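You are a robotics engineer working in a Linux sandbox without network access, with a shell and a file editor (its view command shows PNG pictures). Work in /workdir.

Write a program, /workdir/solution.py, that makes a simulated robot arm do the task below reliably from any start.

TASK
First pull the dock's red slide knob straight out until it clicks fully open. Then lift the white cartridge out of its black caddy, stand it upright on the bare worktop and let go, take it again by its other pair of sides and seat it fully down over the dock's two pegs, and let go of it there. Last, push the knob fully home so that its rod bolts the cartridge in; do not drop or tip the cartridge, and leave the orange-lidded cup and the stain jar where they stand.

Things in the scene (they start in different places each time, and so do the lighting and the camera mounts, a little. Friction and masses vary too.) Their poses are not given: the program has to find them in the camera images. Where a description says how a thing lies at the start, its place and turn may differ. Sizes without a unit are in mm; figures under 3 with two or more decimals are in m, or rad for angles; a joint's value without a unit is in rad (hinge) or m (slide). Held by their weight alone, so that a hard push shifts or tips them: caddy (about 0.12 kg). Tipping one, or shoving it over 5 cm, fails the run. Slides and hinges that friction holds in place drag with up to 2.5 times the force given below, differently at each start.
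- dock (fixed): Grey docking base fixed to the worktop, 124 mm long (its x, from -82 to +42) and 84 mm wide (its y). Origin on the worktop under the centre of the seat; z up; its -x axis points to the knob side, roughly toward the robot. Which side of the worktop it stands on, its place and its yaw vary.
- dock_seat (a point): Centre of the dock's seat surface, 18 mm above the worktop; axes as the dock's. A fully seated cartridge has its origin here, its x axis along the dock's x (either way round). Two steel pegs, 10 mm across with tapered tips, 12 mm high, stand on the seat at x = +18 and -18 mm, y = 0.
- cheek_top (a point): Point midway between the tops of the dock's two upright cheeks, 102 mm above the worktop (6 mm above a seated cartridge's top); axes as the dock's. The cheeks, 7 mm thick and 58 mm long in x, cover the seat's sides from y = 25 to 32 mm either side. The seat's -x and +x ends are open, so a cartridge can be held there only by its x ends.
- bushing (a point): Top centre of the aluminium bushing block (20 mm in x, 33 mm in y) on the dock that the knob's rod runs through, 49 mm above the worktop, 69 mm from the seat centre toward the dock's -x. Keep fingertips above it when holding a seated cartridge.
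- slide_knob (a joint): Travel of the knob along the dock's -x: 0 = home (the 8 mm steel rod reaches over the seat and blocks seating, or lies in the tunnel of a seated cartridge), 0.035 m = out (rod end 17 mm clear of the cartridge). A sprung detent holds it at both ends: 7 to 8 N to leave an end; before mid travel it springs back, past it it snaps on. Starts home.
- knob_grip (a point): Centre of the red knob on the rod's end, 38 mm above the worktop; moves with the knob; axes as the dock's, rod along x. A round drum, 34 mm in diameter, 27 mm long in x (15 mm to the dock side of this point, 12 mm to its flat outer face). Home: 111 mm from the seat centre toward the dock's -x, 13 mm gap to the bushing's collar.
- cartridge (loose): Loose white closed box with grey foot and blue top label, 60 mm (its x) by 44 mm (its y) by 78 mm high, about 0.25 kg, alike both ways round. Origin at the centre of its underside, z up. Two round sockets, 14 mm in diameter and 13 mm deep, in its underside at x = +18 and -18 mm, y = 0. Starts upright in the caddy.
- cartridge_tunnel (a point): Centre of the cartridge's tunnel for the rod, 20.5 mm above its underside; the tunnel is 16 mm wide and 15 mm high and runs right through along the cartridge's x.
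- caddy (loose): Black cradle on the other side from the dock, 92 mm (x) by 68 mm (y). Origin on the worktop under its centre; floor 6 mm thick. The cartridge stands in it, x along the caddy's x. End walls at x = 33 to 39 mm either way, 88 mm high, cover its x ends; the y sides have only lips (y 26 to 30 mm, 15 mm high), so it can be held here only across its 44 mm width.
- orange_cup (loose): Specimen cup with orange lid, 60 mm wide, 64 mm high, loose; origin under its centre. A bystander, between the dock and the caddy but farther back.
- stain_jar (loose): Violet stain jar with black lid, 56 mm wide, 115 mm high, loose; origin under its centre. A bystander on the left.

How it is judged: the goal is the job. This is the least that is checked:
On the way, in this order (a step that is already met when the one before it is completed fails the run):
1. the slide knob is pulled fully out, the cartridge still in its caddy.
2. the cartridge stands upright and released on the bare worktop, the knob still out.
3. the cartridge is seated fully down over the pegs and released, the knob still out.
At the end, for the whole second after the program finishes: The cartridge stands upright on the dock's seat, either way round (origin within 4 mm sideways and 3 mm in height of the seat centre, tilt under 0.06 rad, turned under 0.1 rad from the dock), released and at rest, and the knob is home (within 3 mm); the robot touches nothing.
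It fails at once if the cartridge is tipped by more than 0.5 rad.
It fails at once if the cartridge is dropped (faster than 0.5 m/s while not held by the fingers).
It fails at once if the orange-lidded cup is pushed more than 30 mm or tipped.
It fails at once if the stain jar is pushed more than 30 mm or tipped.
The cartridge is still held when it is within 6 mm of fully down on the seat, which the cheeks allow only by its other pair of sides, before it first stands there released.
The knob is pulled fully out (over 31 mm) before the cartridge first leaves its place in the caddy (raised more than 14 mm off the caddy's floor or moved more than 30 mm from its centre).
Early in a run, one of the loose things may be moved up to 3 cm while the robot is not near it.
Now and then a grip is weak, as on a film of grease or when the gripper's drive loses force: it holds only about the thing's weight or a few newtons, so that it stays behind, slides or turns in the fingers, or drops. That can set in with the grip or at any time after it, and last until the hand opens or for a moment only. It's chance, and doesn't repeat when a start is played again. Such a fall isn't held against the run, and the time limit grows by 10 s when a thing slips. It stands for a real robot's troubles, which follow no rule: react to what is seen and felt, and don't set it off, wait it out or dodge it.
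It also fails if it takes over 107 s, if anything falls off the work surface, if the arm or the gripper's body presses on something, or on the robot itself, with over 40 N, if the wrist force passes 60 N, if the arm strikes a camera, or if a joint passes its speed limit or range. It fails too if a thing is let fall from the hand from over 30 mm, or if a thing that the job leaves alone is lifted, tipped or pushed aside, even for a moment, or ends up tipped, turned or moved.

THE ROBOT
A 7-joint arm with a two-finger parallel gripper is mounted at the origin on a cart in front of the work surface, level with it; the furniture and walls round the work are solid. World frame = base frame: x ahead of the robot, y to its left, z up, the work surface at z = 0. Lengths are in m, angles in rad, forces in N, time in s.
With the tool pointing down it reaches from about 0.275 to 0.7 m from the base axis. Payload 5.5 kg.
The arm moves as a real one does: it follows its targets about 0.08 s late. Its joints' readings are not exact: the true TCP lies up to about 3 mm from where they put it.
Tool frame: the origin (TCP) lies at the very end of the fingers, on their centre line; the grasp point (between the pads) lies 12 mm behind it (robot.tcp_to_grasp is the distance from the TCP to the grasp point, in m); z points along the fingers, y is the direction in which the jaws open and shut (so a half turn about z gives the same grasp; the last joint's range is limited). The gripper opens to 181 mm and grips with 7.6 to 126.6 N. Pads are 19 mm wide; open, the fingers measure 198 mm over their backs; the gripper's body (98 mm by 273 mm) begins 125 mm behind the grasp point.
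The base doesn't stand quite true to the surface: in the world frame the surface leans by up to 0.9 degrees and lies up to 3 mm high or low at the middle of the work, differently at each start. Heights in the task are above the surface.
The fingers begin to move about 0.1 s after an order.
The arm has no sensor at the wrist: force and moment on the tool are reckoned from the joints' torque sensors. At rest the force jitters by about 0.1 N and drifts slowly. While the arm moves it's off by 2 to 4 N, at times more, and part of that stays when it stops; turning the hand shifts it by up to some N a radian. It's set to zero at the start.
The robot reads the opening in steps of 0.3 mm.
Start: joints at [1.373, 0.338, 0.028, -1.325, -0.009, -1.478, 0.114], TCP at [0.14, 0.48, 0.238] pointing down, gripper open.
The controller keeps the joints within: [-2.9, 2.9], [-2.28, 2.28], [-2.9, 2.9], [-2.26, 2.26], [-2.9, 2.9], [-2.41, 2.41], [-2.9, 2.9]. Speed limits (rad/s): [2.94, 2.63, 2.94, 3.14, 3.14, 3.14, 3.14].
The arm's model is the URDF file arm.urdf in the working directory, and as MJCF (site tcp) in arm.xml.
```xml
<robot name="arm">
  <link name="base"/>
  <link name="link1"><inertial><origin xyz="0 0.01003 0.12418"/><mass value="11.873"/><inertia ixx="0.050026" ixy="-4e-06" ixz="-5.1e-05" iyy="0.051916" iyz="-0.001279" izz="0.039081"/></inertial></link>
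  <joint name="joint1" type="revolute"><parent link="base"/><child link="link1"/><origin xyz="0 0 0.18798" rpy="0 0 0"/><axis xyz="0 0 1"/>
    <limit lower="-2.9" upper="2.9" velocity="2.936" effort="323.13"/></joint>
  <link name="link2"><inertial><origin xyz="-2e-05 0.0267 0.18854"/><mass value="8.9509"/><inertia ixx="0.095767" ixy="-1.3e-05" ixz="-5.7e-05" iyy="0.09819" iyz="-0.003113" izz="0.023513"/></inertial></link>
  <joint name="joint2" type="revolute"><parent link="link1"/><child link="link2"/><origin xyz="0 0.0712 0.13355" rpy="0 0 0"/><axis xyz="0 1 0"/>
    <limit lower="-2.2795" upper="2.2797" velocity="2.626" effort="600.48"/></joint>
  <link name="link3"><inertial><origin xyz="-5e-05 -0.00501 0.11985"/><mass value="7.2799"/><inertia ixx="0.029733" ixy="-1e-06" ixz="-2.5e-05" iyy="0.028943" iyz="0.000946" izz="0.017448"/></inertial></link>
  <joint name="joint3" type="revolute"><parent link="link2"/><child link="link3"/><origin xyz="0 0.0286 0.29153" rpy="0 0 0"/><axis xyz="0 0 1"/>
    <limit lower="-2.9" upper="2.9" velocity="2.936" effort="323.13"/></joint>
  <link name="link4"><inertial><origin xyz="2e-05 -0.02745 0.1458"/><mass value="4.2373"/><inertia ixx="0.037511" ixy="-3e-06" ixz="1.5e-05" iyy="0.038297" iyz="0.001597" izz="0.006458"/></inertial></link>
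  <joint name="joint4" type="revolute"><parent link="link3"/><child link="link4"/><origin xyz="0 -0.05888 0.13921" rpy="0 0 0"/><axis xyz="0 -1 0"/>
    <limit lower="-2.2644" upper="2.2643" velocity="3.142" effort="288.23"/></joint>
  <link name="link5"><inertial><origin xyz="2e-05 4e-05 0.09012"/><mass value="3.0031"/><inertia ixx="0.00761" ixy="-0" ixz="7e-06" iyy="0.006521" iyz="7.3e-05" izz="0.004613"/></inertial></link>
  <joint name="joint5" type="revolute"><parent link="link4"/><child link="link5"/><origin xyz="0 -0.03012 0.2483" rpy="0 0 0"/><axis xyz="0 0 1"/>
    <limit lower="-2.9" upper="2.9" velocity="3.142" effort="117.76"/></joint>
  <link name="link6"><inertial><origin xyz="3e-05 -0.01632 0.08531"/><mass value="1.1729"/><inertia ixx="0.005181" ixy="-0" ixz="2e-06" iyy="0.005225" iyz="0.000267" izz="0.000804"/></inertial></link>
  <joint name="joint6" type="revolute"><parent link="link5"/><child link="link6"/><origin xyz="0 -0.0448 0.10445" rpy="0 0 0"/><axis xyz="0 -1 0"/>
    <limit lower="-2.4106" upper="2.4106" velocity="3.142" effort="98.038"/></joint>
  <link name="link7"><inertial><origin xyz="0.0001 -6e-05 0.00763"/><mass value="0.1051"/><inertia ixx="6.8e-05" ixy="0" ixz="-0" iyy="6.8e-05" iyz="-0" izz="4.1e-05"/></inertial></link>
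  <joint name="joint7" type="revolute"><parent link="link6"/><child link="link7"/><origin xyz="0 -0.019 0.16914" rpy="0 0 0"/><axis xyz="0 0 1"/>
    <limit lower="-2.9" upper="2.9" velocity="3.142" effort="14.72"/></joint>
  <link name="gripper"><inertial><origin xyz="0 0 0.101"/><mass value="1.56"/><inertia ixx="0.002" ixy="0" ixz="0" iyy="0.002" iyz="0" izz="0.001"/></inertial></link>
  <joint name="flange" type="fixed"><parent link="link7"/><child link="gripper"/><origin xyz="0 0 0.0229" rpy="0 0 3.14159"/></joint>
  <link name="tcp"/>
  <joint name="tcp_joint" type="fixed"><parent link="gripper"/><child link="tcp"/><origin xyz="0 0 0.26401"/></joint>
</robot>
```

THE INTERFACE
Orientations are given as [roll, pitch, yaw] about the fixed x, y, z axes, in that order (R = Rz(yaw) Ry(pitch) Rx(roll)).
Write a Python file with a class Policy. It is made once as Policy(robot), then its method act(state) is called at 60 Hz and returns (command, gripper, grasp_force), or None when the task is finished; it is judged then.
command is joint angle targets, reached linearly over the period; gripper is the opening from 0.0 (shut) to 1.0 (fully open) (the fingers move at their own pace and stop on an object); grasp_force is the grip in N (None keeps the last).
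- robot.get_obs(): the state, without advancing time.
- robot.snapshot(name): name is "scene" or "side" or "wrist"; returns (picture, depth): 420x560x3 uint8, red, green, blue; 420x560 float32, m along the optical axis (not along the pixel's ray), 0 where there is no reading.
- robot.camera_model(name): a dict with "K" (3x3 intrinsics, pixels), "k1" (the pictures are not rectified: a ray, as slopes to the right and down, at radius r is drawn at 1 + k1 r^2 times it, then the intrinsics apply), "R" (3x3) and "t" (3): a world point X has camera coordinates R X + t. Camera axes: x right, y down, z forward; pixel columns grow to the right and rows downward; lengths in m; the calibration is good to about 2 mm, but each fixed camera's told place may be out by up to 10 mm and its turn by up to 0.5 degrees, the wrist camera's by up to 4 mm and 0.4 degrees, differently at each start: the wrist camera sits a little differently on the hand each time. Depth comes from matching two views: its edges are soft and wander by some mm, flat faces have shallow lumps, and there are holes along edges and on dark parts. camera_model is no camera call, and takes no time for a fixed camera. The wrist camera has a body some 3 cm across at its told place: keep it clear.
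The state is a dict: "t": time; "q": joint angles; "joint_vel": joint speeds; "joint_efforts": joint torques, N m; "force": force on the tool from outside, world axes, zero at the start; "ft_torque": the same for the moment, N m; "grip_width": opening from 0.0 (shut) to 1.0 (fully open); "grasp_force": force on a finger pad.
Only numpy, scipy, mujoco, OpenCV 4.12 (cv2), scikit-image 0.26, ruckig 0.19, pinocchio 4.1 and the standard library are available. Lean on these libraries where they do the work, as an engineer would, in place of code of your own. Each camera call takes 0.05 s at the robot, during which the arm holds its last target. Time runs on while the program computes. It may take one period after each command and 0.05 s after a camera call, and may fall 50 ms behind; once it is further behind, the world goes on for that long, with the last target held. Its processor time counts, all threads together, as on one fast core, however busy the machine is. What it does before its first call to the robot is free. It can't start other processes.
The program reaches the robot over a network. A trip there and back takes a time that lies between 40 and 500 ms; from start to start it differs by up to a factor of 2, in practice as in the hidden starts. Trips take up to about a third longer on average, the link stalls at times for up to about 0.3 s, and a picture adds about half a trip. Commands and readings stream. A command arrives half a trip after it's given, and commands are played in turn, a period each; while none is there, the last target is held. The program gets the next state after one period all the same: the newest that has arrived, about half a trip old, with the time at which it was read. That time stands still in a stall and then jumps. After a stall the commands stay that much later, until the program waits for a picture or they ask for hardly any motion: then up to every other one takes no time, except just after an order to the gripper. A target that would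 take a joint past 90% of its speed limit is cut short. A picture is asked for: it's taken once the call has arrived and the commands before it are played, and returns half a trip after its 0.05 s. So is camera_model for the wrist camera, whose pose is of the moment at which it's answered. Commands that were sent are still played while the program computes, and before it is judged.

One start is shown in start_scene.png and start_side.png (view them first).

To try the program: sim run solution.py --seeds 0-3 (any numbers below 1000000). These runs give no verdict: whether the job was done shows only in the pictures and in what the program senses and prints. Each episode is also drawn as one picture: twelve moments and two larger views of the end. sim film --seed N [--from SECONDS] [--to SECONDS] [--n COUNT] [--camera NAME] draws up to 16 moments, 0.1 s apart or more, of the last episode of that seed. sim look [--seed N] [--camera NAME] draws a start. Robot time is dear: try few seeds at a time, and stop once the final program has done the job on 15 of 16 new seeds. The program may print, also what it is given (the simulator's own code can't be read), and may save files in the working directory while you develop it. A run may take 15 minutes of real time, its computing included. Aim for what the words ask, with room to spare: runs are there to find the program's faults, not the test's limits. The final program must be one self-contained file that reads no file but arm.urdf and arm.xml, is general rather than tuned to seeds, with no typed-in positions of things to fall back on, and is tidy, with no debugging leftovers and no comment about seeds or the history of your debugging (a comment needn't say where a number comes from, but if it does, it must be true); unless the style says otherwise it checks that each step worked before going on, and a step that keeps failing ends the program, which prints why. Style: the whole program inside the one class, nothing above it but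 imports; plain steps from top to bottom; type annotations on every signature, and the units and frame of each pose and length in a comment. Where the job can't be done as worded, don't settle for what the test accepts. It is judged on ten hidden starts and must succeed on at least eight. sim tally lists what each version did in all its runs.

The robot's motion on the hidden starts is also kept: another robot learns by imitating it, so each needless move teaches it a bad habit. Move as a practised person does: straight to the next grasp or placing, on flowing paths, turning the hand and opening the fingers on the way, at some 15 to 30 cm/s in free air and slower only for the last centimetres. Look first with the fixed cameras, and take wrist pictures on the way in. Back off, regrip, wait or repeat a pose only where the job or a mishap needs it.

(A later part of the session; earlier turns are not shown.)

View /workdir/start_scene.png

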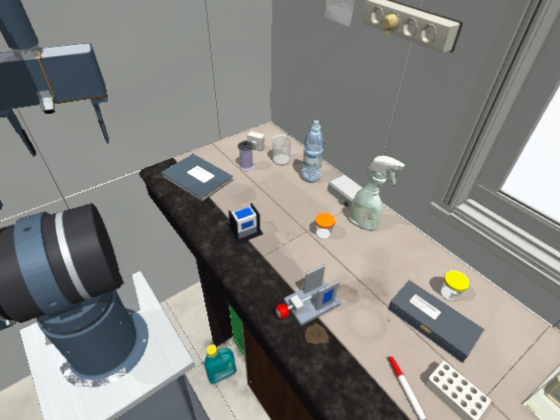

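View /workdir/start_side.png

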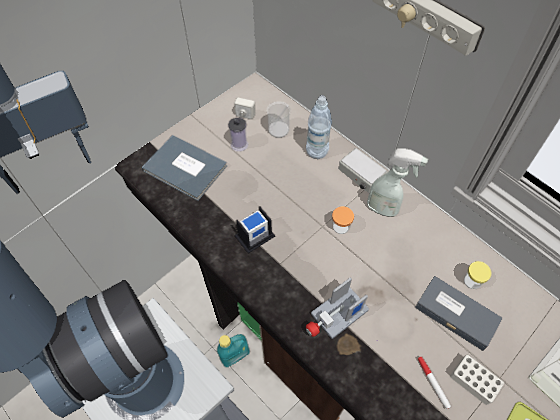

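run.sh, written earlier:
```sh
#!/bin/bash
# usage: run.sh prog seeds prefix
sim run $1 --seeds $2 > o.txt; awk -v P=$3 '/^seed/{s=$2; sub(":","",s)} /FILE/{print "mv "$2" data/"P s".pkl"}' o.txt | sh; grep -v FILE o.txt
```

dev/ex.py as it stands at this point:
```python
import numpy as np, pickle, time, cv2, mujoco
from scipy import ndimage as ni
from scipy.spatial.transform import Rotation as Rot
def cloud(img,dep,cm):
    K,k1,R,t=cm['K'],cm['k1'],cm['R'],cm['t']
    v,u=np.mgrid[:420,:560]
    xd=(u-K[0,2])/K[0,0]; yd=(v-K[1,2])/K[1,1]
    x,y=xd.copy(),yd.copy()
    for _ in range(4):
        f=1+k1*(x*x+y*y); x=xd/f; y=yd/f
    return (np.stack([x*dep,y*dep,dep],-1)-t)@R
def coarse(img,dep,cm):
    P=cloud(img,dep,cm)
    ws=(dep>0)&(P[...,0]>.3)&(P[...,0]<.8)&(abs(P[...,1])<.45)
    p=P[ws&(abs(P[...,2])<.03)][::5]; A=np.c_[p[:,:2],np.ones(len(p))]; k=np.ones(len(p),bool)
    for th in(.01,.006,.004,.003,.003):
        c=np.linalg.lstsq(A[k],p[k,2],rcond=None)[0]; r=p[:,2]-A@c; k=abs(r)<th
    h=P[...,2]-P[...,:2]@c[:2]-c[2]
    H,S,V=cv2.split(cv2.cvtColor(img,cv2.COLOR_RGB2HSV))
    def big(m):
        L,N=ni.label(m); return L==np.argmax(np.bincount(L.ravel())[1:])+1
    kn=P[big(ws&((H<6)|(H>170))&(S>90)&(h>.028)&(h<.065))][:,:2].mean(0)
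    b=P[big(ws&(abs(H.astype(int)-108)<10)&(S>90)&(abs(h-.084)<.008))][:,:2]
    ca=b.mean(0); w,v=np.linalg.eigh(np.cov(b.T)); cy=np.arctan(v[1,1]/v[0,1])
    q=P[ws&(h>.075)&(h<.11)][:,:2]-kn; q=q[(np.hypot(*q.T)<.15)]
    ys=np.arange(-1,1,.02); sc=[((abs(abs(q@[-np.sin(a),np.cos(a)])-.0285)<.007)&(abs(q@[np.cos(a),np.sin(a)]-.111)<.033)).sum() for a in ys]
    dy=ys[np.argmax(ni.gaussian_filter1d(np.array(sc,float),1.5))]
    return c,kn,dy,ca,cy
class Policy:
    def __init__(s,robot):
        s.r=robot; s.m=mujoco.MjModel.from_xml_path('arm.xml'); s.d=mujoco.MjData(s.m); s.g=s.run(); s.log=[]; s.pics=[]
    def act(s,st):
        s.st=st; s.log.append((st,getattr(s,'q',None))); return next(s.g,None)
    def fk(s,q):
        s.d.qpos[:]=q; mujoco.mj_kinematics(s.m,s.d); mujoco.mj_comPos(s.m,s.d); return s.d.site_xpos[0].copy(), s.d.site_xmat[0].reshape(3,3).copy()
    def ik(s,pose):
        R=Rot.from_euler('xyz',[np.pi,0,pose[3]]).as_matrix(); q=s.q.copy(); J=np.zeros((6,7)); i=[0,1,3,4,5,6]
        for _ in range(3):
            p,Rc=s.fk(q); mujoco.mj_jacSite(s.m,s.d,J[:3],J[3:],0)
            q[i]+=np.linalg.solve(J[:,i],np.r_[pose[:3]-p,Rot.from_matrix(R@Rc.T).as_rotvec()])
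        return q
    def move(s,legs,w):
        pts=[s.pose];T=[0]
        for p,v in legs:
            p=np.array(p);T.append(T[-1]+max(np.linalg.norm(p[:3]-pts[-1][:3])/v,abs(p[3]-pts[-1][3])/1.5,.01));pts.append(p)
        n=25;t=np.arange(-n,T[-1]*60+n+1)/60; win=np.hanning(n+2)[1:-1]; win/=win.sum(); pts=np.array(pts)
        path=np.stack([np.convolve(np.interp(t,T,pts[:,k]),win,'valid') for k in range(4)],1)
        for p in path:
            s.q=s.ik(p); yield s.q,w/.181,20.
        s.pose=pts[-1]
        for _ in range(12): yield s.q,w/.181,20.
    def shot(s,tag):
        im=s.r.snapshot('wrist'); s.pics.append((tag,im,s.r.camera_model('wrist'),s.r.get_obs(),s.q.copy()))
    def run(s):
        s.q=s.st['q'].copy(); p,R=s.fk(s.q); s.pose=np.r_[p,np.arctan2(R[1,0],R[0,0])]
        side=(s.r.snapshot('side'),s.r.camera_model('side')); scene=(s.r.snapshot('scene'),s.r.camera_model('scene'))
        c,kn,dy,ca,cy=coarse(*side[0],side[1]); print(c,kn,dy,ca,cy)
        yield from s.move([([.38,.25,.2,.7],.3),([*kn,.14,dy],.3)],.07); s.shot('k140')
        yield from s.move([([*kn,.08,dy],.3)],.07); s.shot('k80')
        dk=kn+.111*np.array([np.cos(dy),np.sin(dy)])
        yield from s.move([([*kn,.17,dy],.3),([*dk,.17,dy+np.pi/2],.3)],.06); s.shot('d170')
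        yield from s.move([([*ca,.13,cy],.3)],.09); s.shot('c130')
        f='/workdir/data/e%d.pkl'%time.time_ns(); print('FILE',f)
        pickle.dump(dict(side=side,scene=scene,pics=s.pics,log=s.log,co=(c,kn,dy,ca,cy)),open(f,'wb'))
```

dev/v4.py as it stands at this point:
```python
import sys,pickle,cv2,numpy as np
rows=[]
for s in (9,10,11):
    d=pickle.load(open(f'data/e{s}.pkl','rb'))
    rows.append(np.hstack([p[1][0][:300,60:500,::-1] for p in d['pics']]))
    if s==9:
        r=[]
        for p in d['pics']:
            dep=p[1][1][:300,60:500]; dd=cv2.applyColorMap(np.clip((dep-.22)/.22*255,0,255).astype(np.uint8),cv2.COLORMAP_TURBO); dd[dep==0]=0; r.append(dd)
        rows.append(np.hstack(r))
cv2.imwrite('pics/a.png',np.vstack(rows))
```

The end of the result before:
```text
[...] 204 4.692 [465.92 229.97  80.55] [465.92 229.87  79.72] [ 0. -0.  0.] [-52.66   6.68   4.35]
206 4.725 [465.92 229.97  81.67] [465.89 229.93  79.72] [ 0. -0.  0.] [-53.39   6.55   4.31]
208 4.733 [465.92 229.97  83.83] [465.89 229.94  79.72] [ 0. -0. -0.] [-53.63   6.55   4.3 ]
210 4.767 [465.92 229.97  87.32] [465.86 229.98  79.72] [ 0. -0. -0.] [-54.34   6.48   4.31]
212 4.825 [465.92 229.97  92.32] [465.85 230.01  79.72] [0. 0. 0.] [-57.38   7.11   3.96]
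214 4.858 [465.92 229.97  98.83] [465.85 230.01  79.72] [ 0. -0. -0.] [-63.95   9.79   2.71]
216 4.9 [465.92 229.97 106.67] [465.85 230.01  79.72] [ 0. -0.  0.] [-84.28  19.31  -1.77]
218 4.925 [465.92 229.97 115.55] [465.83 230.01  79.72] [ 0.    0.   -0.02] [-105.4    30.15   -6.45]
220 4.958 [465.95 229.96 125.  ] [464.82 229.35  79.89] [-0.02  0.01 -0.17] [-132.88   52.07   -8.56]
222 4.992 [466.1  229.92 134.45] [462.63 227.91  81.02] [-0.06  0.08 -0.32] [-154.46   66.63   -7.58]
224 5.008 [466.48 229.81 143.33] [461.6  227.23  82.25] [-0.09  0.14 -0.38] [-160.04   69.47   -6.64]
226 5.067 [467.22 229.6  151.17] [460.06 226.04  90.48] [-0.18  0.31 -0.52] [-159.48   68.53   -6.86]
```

```bash
cd /workdir; cat > dev/id.py <<'E'
import numpy as np, pickle, time, mujoco
from scipy.spatial.transform import Rotation as Rot
E
sed -n '/^class Policy/,/    def shot/p' dev/ex.py | head -n -1 >> dev/id.py; cat >> dev/id.py <<'E'
    def hold(s,n):
        for _ in range(n): yield s.q,.5,20.
    def seq(s):
        yield from s.move([([.45,.25,.25,.7],.3),([.52,.1,.25,.5],.3)],.07)
        yield from s.hold(40)
        for dz,v in((-.03,.03),(.03,.03),(-.08,.12),(.08,.12)):
            yield from s.move([(s.pose+[0,0,dz,0],v)],.07); yield from s.hold(40)
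        for dz,v in((-.04,.05),(.04,.05)):
            yield from s.move([(s.pose+[0,dz,0,0],v)],.07); yield from s.hold(30)
    def run(s):
        s.q=s.st['q'].copy(); p,R=s.fk(s.q); s.pose=np.r_[p,np.arctan2(R[1,0],R[0,0])]; cmds=[]; q7=s.q[6]
        for i,(q,g,f) in enumerate(s.seq()):
            q=q.copy(); q[6]=q7+.15*i/60; cmds.append(q); yield q,g,f
        f='/workdir/data/e%d.pkl'%time.time_ns(); print('FILE',f)
        pickle.dump(dict(log=s.log,cmds=cmds),open(f,'wb'))
E
dev/run.sh dev/id.py 20-21 id
cat > dev/plot.py <<'E'
import numpy as np, cv2
def plot(panels,f,W=1700,H=200):
    out=[]
    for name,t,Y in panels:
        Y=np.asarray(Y,float).reshape(len(t),-1); im=np.full((H,W,3),255,np.uint8); lo,hi=Y.min(),Y.max()+1e-9
        X=lambda a:(a-t[0])/(t[-1]-t[0])*(W-1); Z=lambda y:H-5-(y-lo)/(hi-lo)*(H-10)
        for a in range(int(t[0])+1,int(t[-1])+1): cv2.line(im,(int(X(a)),0),(int(X(a)),H),(225,)*3); cv2.putText(im,str(a),(int(X(a)),H-3),0,.35,(0,0,0))
        cv2.line(im,(0,int(Z(0))),(W,int(Z(0))),(170,)*3)
        for k in range(Y.shape[1]): cv2.polylines(im,[np.c_[X(t),Z(Y[:,k])].astype(np.int32)],False,[(0,0,255),(0,160,0),(255,0,0),(0,0,0)][k%4],1,cv2.LINE_AA)
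        cv2.putText(im,f'{name} [{lo:.2f},{hi:.2f}]',(5,15),0,.5,(0,0,0)); im[-1]=0; out.append(im)
    cv2.imwrite(f,np.vstack(out))
E
cat > dev/v8.py <<'E'
import sys; sys.path.insert(0,'dev')
from ex import *; from plot import plot
pol=Policy(None); d=pickle.load(open('data/id20.pkl','rb')); C=np.array(d['cmds'])
S={st['t']:st for st,_ in d['log']}; t=np.array(sorted(S)); g=lambda k:np.array([S[a][k] for a in t])
Q=g('q'); idx=(Q[:,6]-C[0,6])/.15*60
Cq=np.stack([np.interp(idx,np.arange(len(C)),C[:,j]) for j in range(7)],1)
E=np.array([pol.fk(a)[0]-pol.fk(b)[0] for a,b in zip(Q,Cq)])*1e3
plot([('lag',t,t-idx/60),('tcp err',t,E),('err 2,4,6',t,(Q-Cq)[:,[1,3,5]]*1e3),('err 1,3,5',t,(Q-Cq)[:,[0,2,4]]*1e3),('vel',t,np.clip(g('joint_vel')[:,[1,3,5]],-.3,.3)),('eff',t,g('joint_efforts')[:,[1,3,5]]),('F',t,g('force'))],'pics/a.png')
E
python dev/v8.py
```

View /workdir/pics/a.png

```text
seed 20: ran (17.27 s)
  peaks (forces smoothed over 0.04 s; joint_speed as a share of its limit): {'wrist_N': 2.49, 'joint_speed': 0.22}
  printed:
seed 21: ran (17.29 s)
  peaks (forces smoothed over 0.04 s; joint_speed as a share of its limit): {'wrist_N': 4.25, 'joint_speed': 0.23}
  printed:
seed 20 drawn, picture: /workdir/pics/film_19_20.png
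seed 21 drawn, picture: /workdir/pics/film_19_21.png
2 run
```

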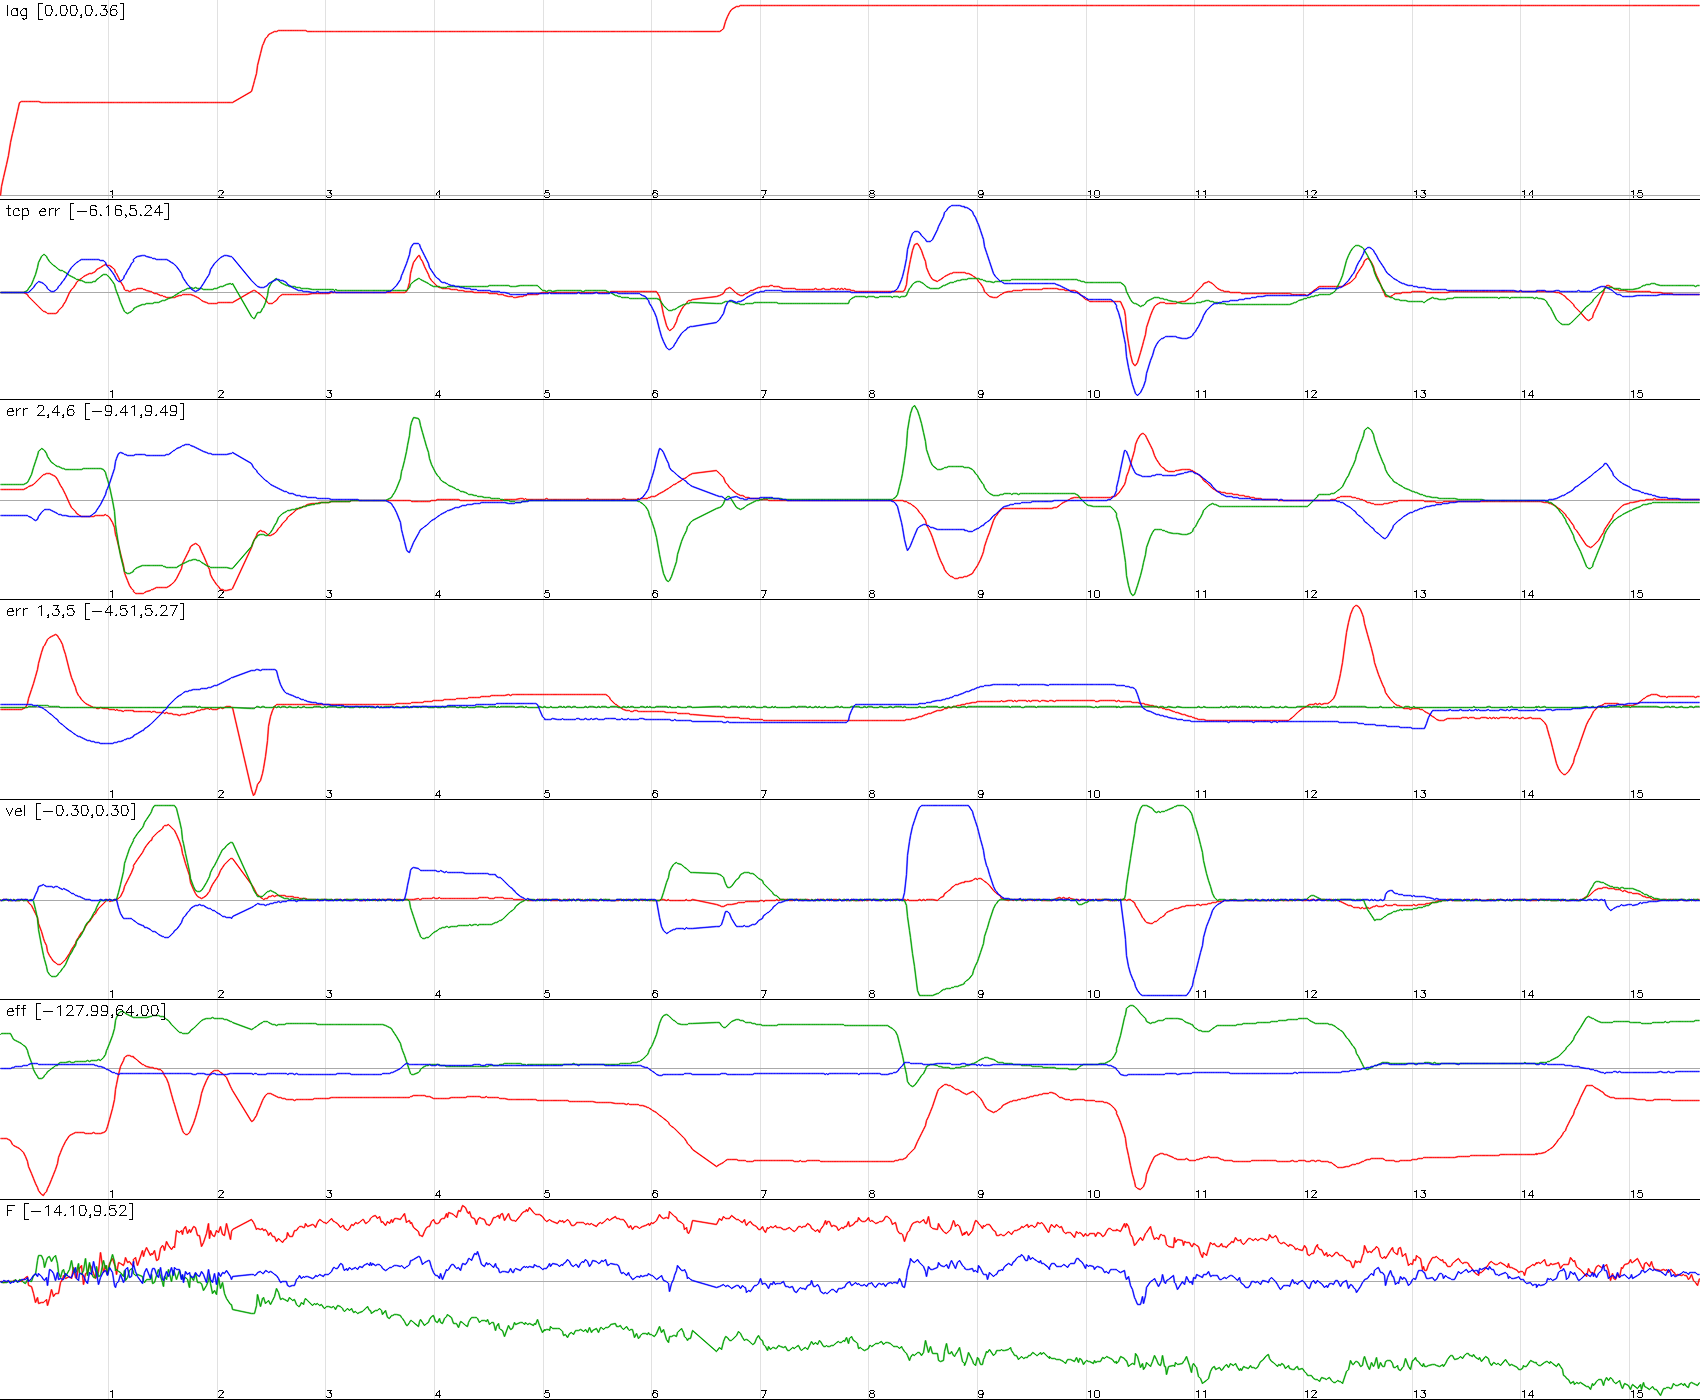

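```bash
cd /workdir; cat > dev/v9.py <<'E'
import sys; sys.path.insert(0,'dev')
from ex import *; from plot import plot
np.set_printoptions(precision=3,suppress=True,linewidth=180)
pol=Policy(None); pan=[]
for sd in (20,21):
  d=pickle.load(open(f'data/id{sd}.pkl','rb')); C=np.array(d['cmds'])
  S={st['t']:st for st,_ in d['log']}; t=np.array(sorted(S)); g=lambda k:np.array([S[a][k] for a in t])
  Q=g('q'); V=g('joint_vel'); U=g('joint_efforts'); idx=(Q[:,6]-C[0,6])/.15*60
  lag=t-idx/60; print('lag',lag[::40])
  G=[]
  for q in Q:
    pol.d.qpos[:]=q; mujoco.mj_forward(pol.m,pol.d); G.append(pol.d.qfrc_bias.copy())
  U=U-np.array(G)
  for j in (0,1,3,4,5):
    best=None
    for sh in np.arange(-2,2,.25):
     for tau in (1,2,3):
      Cf=C[:,j].copy()
      Cq=np.interp(idx+sh,np.arange(len(C)),ni.gaussian_filter1d(Cf,tau*.7)); e=Cq-Q[:,j]; ed=np.gradient(Cq,t)-V[:,j]; I=np.cumsum(e*np.gradient(t))
      k=(t>3.2)&(t<5.5)|(t>12)
      seg=(t>10)
      A=np.c_[e,ed,I,seg,~seg][k]; c,r,*_=np.linalg.lstsq(A,U[k,j],rcond=None); r=np.std(A@c-U[k,j])
      if best is None or r<best[0]: best=(r,sh,tau,c)
    mv=abs(V[:,j])>.008; mv&=t>3
    print(sd,j+1,best,'fric',np.median(U[mv,j]*np.sign(V[mv,j])) if mv.any() else 0, np.percentile(U[t>3,j],[10,90]))
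E
python dev/v9.py
```

```text
lag [0.    0.176 0.176 0.176 0.312 0.312 0.312 0.312 0.312 0.312 0.362 0.362 0.362 0.362 0.362 0.362 0.362 0.362 0.362 0.362 0.362 0.362]
20 1 (np.float64(0.5857397068792796), np.float64(0.25), 3, array([ 4770.321,   388.655, 16115.903,    87.508,    83.121])) fric 16.2980542500165 [-8.953 19.472]
20 2 (np.float64(0.584934472212506), np.float64(0.0), 3, array([ 8302.437,   590.404, 34642.9  ,  -357.588,  -321.179])) fric 31.466070276425427 [-32.626  32.613]
20 4 (np.float64(0.3390936938971158), np.float64(0.0), 3, array([ 3997.328,   188.053, 16585.759,   -79.914,   -82.354])) fric 21.699158160266222 [-23.777  21.856]
20 5 (np.float64(0.2549638612057166), np.float64(-2.0), 1, array([1474.155,   43.309, 6478.195,   -1.602,   -2.998])) fric 8.122284441551079 [-4.34   9.533]
20 6 (np.float64(0.2591020564264948), np.float64(0.0), 3, array([1287.234,   33.034, 5468.206,   25.059,   24.521])) fric 4.369502230386221 [-5.75   4.448]
lag [0.    0.199 0.308 0.308 0.304 0.303 0.303 0.303 0.303 0.303 0.303 0.303 0.303 0.303 0.303 0.379 0.378 0.378 0.378 0.378 0.378 0.378 0.378]
21 1 (np.float64(0.5817846233632152), np.float64(0.0), 3, array([ 4572.1  ,   414.732, 19210.458,   123.368,   124.985])) fric 15.420790164324806 [-13.005  14.088]
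21 2 (np.float64(0.5938865902124034), np.float64(0.0), 3, array([ 8453.748,   587.069, 34422.029,  -286.232,  -249.346])) fric 30.910621418984224 [-31.379  34.924]
21 4 (np.float64(0.35013367420418884), np.float64(0.0), 3, array([ 3984.216,   183.358, 16544.794,  -115.279,  -118.564])) fric 21.669096277757923 [-21.907  22.678]
21 5 (np.float64(0.07884240776270111), np.float64(-1.75), 1, array([1549.517,   29.349, 6677.738,   -5.139,   -5.508])) fric 6.091368261315892 [-6.173  6.944]
21 6 (np.float64(0.11675431910082888), np.float64(0.0), 3, array([1351.596,   32.215, 5517.674,   34.078,   34.983])) fric 4.600007609633824 [-4.379  4.792]
```

```bash
cd /workdir; cat > dev/v10.py <<'E'
import sys; sys.path.insert(0,'dev')
from ex import *; from plot import plot
pol=Policy(None); pan=[]
KP=np.array([4700,8400,1,4000,1500,1320,1]); KD=np.array([400,590,0,185,33,33,0])
for sd in (20,21):
  d=pickle.load(open(f'data/id{sd}.pkl','rb')); C=np.array(d['cmds'])
  S={st['t']:st for st,_ in d['log']}; t=np.array(sorted(S)); g=lambda k:np.array([S[a][k] for a in t])
  Q=g('q'); V=g('joint_vel'); U=g('joint_efforts'); idx=(Q[:,6]-C[0,6])/.15*60
  G=[]
  for q in Q:
    pol.d.qpos[:]=q; mujoco.mj_forward(pol.m,pol.d); G.append(pol.d.qfrc_bias.copy())
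  U=U-np.array(G); Cf=ni.gaussian_filter1d(C,2.1,axis=0)
  Cq=np.stack([np.interp(idx,np.arange(len(C)),Cf[:,j]) for j in range(7)],1); e=Cq-Q; Vc=np.gradient(Cq,t,axis=0)
  I=(U-KP*e-KD*(Vc-V))/KP*1e3; k=(t<3.5)|((t>8)&(t<11.5)); tt=np.arange(k.sum())/50
  pan+=[('I 1246',tt,I[k][:,[0,1,3,5]]),('e',tt,e[k][:,[0,1,3,5]]*1e3),('v',tt,Vc[k][:,[0,1,3,5]])]
plot(pan,'pics/a.png')
E
python dev/v10.py
```

View /workdir/pics/a.png

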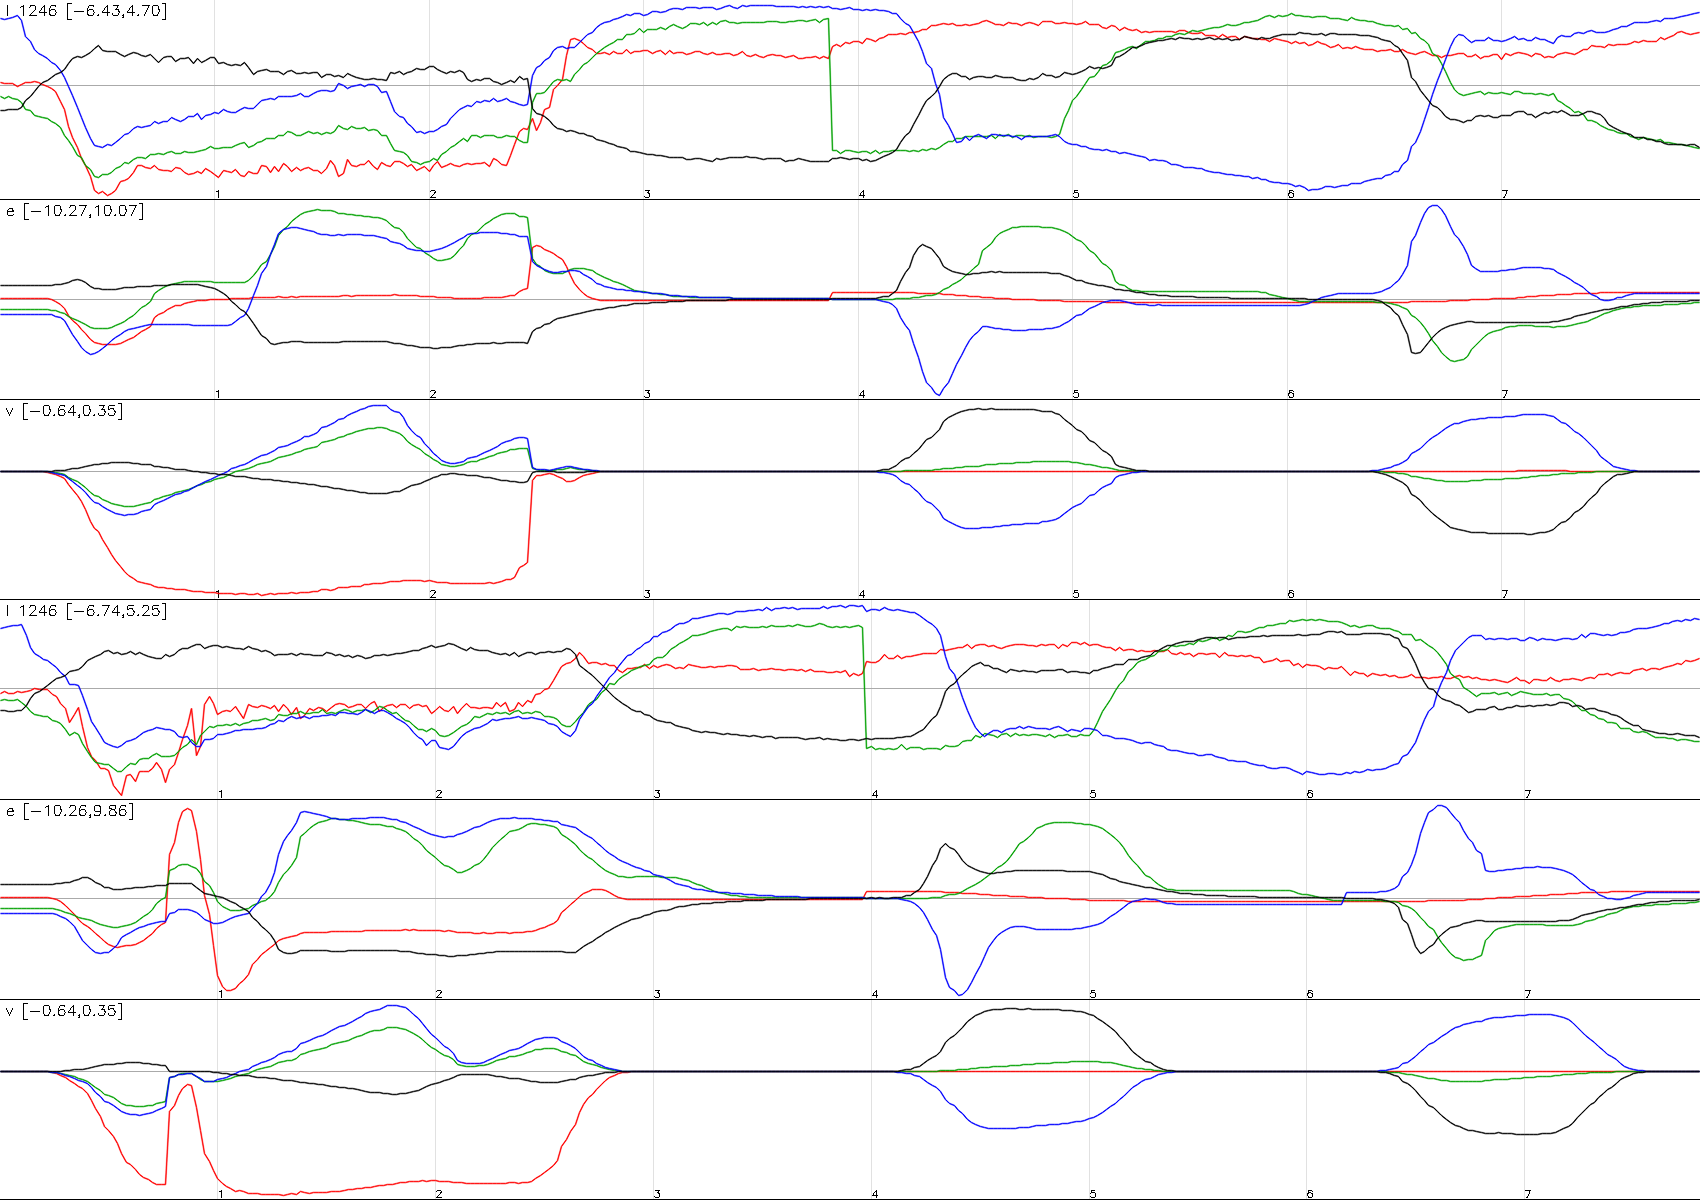

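```bash
cd /workdir; cat > dev/v11.py <<'E'
import sys; sys.path.insert(0,'dev')
from ex import *
pol=Policy(None); rows=[]; crops=[]
for s in (9,10,11):
  d=pickle.load(open(f'data/e{s}.pkl','rb')); r=[]
  for tag,(img,dep),cm,ob,q in (d['pics'][0],d['pics'][3]):
    p,R=pol.fk(ob['q']); P=(cloud(img,dep,cm)-p)@R*1e3; w=ob['grip_width']*181
    Q=P[(dep>0)&(P[...,2]<10)&(P[...,2]>-145)]
    for a in (1,0):
        im=np.full((480,600 if a else 240,3),255,np.uint8); cx=im.shape[1]//2
        for g in range(-100,101,10): cv2.line(im,(cx+g*4,0),(cx+g*4,480),(220,)*3)
        for g in range(-110,11,10): cv2.line(im,(0,440+g*4),(600,440+g*4),(220,)*3)
        for x in ((w/2,-w/2) if a else (9.5,-9.5)): cv2.line(im,(int(cx+x*4),0),(int(cx+x*4),440),(0,200,0))
        for pt in Q: cv2.circle(im,(int(cx+pt[a]*4),int(440+pt[2]*4)),0,(255,0,0) if pt[1]>0 else (0,0,255))
        r.append(im)
    crops.append(cv2.resize((255*(img[215:300,140:450,::-1]/255.)**.5).astype(np.uint8),None,fx=3,fy=3,interpolation=cv2.INTER_CUBIC))
  rows.append(np.hstack(r))
cv2.imwrite('pics/a.png',np.vstack(rows)); cv2.imwrite('pics/b.png',np.vstack([np.hstack(crops[i:i+2]) for i in (0,2,4)]))
E
python dev/v11.py
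```

View /workdir/pics/a.png

View /workdir/pics/b.png

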